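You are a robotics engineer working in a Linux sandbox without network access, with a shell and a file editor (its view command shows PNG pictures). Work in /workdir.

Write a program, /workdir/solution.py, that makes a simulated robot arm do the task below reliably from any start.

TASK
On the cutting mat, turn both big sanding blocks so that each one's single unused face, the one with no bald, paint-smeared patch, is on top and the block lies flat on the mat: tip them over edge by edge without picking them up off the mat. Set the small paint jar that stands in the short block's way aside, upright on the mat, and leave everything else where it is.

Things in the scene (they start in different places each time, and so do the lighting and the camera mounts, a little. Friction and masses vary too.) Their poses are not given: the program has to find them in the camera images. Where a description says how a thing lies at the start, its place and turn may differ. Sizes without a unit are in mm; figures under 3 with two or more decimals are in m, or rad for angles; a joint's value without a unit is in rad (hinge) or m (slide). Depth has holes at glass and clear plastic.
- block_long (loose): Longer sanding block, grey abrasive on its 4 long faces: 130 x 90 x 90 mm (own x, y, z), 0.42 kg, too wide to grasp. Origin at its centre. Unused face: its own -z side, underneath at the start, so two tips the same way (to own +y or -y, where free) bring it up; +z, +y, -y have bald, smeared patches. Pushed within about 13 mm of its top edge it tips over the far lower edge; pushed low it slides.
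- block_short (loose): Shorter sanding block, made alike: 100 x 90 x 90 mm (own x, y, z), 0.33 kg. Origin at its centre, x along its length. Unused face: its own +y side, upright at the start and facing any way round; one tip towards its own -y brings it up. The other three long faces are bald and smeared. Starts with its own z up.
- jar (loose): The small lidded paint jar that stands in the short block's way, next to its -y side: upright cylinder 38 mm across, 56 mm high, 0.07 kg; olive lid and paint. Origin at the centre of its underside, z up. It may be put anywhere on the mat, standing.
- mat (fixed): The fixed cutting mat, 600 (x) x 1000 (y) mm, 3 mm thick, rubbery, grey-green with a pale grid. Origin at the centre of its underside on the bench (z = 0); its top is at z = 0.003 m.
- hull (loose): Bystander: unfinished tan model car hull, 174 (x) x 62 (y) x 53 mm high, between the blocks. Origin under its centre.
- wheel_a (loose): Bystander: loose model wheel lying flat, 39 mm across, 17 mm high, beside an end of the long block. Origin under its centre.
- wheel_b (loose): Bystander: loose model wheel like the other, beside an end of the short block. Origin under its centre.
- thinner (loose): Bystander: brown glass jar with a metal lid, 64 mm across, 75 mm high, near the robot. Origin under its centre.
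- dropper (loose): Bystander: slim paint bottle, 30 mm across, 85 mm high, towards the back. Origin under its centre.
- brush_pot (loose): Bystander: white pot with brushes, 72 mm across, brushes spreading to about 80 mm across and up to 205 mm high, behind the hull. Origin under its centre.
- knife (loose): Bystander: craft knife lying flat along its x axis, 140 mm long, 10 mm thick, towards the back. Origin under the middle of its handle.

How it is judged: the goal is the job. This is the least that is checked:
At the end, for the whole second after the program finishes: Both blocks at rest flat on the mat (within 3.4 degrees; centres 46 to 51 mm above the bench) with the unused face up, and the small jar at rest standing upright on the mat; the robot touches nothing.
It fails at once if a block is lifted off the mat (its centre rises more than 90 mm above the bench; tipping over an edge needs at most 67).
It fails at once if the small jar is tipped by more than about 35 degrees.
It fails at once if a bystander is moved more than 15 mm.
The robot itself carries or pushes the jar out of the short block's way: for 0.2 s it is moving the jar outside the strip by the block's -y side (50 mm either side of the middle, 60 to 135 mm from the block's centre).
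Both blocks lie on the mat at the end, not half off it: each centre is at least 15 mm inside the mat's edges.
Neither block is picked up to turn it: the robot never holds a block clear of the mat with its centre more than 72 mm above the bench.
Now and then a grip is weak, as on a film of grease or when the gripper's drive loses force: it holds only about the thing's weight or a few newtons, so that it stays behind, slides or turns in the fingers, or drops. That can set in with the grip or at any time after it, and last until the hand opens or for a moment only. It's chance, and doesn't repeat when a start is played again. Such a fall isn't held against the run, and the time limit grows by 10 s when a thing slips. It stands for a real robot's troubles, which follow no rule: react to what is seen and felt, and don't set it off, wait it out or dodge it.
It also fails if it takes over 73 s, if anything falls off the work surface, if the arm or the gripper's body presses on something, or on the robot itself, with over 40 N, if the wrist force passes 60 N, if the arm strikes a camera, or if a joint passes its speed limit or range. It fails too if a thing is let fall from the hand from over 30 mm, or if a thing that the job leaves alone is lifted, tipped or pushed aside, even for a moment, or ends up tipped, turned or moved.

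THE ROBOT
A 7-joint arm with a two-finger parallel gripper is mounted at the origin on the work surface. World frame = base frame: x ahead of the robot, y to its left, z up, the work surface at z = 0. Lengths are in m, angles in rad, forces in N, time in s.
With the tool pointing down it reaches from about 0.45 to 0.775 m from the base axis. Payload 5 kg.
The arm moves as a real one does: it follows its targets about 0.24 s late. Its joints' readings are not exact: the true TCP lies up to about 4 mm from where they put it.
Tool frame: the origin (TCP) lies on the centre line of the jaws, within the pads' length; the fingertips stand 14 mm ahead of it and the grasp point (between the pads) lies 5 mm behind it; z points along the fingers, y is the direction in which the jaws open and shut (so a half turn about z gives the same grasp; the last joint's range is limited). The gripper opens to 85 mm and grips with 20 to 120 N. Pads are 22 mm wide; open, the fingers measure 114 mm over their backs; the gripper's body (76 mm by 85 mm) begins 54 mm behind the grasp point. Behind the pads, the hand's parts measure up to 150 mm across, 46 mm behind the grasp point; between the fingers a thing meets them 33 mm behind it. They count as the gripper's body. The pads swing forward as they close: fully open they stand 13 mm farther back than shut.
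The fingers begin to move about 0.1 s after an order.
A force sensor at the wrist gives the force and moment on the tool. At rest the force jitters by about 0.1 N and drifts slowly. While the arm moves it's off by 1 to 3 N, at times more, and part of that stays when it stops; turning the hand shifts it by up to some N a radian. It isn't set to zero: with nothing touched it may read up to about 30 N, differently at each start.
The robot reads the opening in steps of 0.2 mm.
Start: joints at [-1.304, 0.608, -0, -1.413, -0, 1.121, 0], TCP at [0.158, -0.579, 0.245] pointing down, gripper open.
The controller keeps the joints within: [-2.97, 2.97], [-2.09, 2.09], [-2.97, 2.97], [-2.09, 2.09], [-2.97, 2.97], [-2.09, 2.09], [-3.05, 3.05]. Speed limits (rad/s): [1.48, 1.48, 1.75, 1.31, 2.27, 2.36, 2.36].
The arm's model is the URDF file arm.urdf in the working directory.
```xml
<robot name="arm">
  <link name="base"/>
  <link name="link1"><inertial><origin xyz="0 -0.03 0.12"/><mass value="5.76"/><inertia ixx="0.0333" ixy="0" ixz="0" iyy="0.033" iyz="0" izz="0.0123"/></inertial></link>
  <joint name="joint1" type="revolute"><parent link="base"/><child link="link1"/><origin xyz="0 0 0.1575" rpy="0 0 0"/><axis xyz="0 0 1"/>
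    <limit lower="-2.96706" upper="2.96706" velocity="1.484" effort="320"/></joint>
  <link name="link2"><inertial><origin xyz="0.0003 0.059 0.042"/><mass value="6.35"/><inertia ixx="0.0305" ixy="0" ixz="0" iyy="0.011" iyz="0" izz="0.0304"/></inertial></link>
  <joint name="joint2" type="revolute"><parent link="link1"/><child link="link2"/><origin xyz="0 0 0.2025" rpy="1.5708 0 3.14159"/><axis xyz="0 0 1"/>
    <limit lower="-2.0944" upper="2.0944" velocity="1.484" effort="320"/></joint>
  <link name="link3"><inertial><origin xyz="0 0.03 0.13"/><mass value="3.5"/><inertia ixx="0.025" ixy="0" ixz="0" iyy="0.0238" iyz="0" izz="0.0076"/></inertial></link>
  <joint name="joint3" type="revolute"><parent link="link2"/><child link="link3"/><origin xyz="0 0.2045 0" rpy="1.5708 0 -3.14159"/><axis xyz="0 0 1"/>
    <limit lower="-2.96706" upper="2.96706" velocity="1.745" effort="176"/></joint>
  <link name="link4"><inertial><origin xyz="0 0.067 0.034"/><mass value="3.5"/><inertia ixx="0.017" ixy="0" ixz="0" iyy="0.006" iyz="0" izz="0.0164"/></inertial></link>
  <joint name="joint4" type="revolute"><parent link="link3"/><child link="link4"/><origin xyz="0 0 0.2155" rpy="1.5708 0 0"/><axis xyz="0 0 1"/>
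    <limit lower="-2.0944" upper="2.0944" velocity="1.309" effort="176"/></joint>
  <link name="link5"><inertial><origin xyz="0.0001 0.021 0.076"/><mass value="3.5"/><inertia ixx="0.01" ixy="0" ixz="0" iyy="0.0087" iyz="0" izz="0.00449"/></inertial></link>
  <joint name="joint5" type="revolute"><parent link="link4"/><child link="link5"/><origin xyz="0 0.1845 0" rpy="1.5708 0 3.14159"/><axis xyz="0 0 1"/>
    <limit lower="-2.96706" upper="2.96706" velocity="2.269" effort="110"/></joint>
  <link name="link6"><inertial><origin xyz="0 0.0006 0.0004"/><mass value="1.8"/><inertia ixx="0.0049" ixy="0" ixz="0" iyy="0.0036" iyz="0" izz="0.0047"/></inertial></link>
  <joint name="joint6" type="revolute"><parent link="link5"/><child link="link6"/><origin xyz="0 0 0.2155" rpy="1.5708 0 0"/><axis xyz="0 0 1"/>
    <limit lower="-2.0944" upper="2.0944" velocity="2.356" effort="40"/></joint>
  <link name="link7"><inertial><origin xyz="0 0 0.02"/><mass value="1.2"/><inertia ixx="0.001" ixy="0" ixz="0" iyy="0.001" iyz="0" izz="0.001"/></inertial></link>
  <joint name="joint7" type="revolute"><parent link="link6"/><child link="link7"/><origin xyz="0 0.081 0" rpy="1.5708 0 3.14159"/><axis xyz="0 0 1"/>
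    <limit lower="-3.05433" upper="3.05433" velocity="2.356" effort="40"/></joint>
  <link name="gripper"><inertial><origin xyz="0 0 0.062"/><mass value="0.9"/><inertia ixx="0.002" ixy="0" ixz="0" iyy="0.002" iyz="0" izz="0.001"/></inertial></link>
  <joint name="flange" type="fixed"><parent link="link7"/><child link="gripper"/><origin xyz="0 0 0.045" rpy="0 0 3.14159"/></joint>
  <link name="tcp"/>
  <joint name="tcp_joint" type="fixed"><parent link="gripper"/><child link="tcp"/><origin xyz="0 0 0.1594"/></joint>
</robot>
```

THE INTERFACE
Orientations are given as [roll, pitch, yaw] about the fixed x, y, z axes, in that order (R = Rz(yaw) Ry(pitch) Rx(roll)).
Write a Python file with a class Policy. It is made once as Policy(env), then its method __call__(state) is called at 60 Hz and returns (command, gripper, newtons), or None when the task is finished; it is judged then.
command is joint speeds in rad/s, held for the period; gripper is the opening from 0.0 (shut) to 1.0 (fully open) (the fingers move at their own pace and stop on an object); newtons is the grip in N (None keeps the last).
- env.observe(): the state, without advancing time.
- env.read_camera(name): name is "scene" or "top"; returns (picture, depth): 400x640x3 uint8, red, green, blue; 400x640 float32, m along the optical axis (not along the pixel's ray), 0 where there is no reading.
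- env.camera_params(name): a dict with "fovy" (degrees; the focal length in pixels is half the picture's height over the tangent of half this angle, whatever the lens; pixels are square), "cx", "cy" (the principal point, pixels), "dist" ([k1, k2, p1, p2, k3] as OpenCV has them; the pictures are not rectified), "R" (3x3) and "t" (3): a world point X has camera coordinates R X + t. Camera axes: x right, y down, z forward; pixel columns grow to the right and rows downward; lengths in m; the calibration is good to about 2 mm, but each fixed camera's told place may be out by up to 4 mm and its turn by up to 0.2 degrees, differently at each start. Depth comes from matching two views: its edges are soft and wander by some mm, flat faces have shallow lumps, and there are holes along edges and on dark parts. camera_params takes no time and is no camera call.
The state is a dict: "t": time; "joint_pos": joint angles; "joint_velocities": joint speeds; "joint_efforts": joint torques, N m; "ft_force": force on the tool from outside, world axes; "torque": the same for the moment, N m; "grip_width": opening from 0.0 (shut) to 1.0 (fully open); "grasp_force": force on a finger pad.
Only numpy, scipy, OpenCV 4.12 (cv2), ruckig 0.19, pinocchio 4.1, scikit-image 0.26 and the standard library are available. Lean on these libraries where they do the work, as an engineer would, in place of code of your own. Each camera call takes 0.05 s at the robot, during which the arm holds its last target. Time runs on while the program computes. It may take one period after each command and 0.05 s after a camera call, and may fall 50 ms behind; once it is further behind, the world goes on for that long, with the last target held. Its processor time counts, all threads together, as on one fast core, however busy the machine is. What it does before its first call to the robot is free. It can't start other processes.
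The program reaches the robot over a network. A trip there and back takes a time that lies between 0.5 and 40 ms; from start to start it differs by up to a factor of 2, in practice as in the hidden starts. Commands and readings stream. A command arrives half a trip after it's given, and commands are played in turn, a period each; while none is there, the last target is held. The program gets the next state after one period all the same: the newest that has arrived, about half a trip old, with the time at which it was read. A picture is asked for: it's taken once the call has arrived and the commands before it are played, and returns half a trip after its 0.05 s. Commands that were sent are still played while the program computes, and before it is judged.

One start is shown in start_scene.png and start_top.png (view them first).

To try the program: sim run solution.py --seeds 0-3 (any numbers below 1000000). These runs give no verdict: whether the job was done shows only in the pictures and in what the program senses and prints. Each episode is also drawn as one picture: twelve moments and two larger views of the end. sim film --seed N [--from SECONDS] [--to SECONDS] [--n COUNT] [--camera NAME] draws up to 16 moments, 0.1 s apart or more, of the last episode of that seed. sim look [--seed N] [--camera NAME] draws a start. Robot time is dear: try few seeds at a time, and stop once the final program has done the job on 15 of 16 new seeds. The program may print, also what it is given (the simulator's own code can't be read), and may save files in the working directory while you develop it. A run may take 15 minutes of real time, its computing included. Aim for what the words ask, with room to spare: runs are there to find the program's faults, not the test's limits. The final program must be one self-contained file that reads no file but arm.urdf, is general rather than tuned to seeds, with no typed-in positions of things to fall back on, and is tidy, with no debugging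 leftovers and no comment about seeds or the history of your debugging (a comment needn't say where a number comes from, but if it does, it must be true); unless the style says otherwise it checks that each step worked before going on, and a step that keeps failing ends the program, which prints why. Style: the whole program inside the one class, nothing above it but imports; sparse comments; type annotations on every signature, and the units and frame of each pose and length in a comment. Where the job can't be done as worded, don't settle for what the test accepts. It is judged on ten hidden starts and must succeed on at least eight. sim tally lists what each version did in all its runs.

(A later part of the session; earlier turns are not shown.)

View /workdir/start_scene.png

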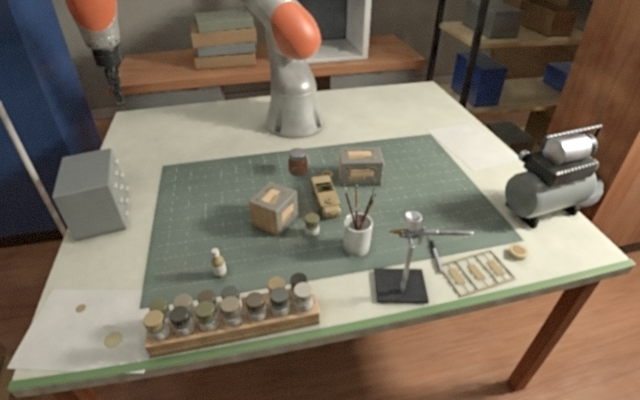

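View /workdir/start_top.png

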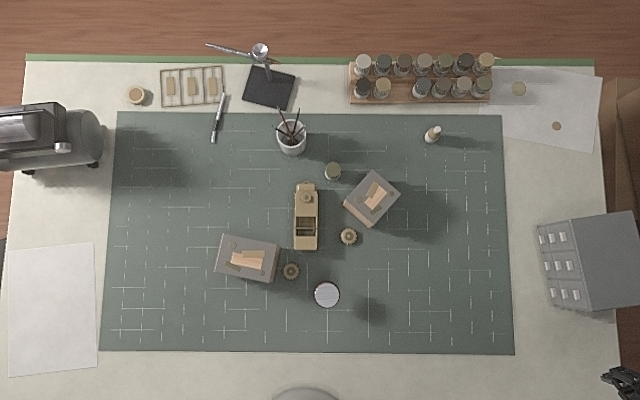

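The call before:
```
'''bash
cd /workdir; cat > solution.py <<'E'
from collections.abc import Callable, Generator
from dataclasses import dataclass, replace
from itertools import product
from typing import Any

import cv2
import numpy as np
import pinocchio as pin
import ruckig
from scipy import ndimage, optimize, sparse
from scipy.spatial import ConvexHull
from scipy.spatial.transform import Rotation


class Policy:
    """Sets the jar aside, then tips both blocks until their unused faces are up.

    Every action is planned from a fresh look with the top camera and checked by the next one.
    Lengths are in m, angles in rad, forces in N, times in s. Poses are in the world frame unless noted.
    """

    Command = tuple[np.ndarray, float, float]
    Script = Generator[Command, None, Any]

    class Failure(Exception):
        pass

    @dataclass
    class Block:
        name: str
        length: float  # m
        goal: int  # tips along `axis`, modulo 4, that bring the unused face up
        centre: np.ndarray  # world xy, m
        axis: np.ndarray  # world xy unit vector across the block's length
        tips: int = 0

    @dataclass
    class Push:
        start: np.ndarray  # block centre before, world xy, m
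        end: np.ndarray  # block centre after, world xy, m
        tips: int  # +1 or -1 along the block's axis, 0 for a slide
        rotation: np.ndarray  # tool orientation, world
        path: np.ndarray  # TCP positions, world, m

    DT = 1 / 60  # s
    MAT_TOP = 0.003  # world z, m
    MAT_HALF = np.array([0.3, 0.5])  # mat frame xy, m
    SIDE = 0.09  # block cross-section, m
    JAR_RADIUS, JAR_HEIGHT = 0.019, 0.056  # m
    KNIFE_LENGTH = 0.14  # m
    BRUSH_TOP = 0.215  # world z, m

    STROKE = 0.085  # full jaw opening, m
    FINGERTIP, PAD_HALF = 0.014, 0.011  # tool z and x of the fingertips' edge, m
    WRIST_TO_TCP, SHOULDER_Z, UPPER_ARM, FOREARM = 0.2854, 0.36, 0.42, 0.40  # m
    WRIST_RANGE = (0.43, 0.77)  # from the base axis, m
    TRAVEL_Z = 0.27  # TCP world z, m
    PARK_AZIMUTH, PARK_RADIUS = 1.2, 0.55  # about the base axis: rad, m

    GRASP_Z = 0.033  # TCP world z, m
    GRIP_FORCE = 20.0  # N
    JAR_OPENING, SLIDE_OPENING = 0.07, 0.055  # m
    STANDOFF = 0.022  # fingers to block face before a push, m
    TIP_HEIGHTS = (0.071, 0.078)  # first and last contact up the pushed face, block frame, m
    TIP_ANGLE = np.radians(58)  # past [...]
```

View /workdir/pics/all.png

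```text
0 jar 0.110 0.014 r0.43 tilt 20 lift 0.01 patch [1, 1] mat [0.505 0.   ] | short 1.00 T(0) | long 2.00 T(0) T(0) [0.56 0.3  0.08]
1 jar 0.115 -0.019 r0.47 tilt 0 lift 0.01 patch [1, 1] mat [ 0.506 -0.002] | short 1.00 T(0) | long 2.00 T(0) T(0) [0.53 0.27 0.12]
2 FAIL the mat is not recognised
3 jar 0.107 0.021 r0.54 tilt 20 lift 0.01 patch [1, 1] mat [0.503 0.002] | short 2.13 T(15) | long 2.00 T(0) T(0) [0.52 0.57 0.13]
4 jar 0.108 0.025 r0.65 tilt 0 lift 0.01 patch [1, 1] mat [0.499 0.   ] | short 2.34 S0.015(17) T(0) | long 2.00 T(0) T(0) [0.53 0.58 0.09]
5 jar 0.121 -0.023 r0.58 tilt 0 lift 0.01 patch [1, 1] mat [ 0.499 -0.002] | short 1.00 T(0) | long 2.08 T(0) T(0) [0.59 0.34 0.14]
6 jar 0.115 -0.005 r0.72 tilt 0 lift 0.01 patch [1, 1] mat [ 0.499 -0.001] | short 1.00 T(0) | long 2.13 T(15) T(0) [0.46 0.25 0.12]
7 FAIL the mat is not recognised
8 jar 0.112 0.002 r0.46 tilt 10 lift 0.01 patch [1, 1] mat [0.508 0.002] | short 2.00 T(0) | long 2.25 T(15) T(0) [0.55 0.6  0.13]
9 FAIL there is no room to turn both blocks
10 jar 0.114 -0.003 r0.52 tilt 0 lift 0.01 patch [1, 1] mat [ 0.496 -0.001] | short 1.00 T(0) | long 2.71 T(15) T(10) [0.56 0.2  0.11]
12 jar 0.122 0.020 r0.46 tilt 0 lift 0.01 patch [1, 1] mat [0.501 0.002] | short 1.00 T(0) | long 2.00 T(0) T(0) [0.49 0.32 0.12]
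13 jar 0.117 0.021 r0.44 tilt 0 lift 0.01 patch [1, 1] mat [0.502 0.   ] | short 1.00 T(0) | long 2.00 T(0) T(0) [0.4  0.3  0.14]
14 jar 0.108 0.001 r0.54 tilt 0 lift 0.01 patch [1, 1] mat [0.498 0.004] | short 1.00 T(0) | long 2.00 T(0) T(0) [0.5  0.22 0.09]
15 jar 0.107 0.025 r0.46 tilt 10 lift 0.01 patch [1, 1] mat [0.503 0.003] | short 1.00 T(0) | long 2.16 T(18) T(0) [0.49 0.27 0.08]
16 jar 0.118 0.010 r0.64 tilt 0 lift 0.01 patch [1, 1] mat [ 0.499 -0.003] | short 1.01 T(0) | long 2.00 T(0) T(0) [0.54 0.3  0.14]
17 jar 0.117 -0.024 r0.59 tilt 0 lift 0.01 patch [1, 1] mat [0.496 0.005] | short 1.00 T(0) | long 2.12 T(0) T(0) [0.56 0.33 0.16]
18 jar 0.114 -0.016 r0.66 tilt 0 lift 0.01 patch [1, 1] mat [0.501 0.004] | short 2.35 S0.015(17) T(0) | long 4.20 S0.060(17) T(10) T(0) [0.39 0.29 0.1 ]
19 FAIL there is no room to turn both blocks
20 FAIL the mat is not recognised
21 jar 0.119 0.011 r0.48 tilt 0 lift 0.01 patch [1, 1] mat [0.503 0.005] | short 1.00 T(0) | long 3.38 S0.030(17) T(0) T(0) [0.58 0.59 0.12]
22 jar 0.110 0.005 r0.60 tilt 0 lift 0.01 patch [1, 1] mat [ 0.499 -0.001] | short 1.09 T(10) | long 2.10 T(0) T(12) [0.53 0.25 0.14]
23 jar 0.114 0.003 r0.47 tilt 0 lift 0.01 patch [1, 1] mat [ 0.501 -0.003] | short 1.00 T(0) | long 2.01 T(0) T(0) [0.52 0.31 0.13]
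24 jar 0.109 0.013 r0.44 tilt 0 lift 0.01 patch [1, 1] mat [0.496 0.005] | short 1.00 T(0) | long 3.52 S0.030(17) T(15) T(0) [0.51 0.56 0.12]
25 jar 0.108 -0.014 r0.54 tilt 10 lift 0.01 patch [1, 1] mat [0.496 0.   ] | short 1.72 T(25) | long 2.16 T(18) T(0) [0.56 0.21 0.14]
26 jar 0.113 -0.022 r0.65 tilt 0 lift 0.01 patch [1, 1] mat [0.498 0.001] | short 1.00 T(0) | long 2.00 T(0) T(0) [0.55 0.27 0.13]
27 jar 0.116 0.017 r0.48 tilt 0 lift 0.01 patch [1, 1] mat [ 0.503 -0.004] | short 1.00 T(0) | long 2.17 T(20) T(0) [0.52 0.23 0.13]
28 jar 0.117 0.015 r0.47 tilt 0 lift 0.01 patch [1, 1] mat [0.498 0.003] | short 1.00 T(0) | long 2.00 T(0) T(0) [0.43 0.32 0.12]
29 jar 0.108 -0.008 r0.42 tilt 20 lift 0.01 patch [1, 1] mat [ 0.5 -0. ] | short 1.00 T(0) | long 2.00 T(0) T(0) [0.53 0.34 0.11]
30 jar 0.118 0.003 r0.55 tilt 0 lift 0.01 patch [1, 1] mat [ 0.499 -0.001] | short 2.35 S0.015(17) T(0) | long 2.00 T(0) T(0) [0.52 0.67 0.12]
31 jar 0.110 -0.014 r0.54 tilt 0 lift 0.01 patch [1, 1] mat [0.506 0.002] | short 1.00 T(0) | long 2.09 T(10) T(0) [0.51 0.28 0.12]
32 jar 0.114 -0.004 r0.70 tilt 0 lift 0.01 patch [1, 1] mat [0.499 0.006] | short 1.00 T(0) | long 2.79 T(10) T(0) [0.52 0.24 0.12]
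33 jar 0.118 -0.007 r0.54 tilt 0 lift 0.01 patch [1, 1] mat [0.499 0.001] | short 1.00 T(0) | long 2.00 T(0) T(0) [0.52 0.27 0.13]
34 jar 0.104 0.024 r0.68 tilt 20 lift 0.01 patch [1, 1] mat [ 0.5   -0.002] | short 1.00 T(0) | long 2.24 T(12) T(15) [0.54 0.27 0.26]
35 jar 0.108 0.019 r0.56 tilt 0 lift 0.01 patch [1, 1] mat [0.499 0.   ] | short 1.09 T(10) | long 2.00 T(0) T(0) [0.51 0.27 0.13]
```

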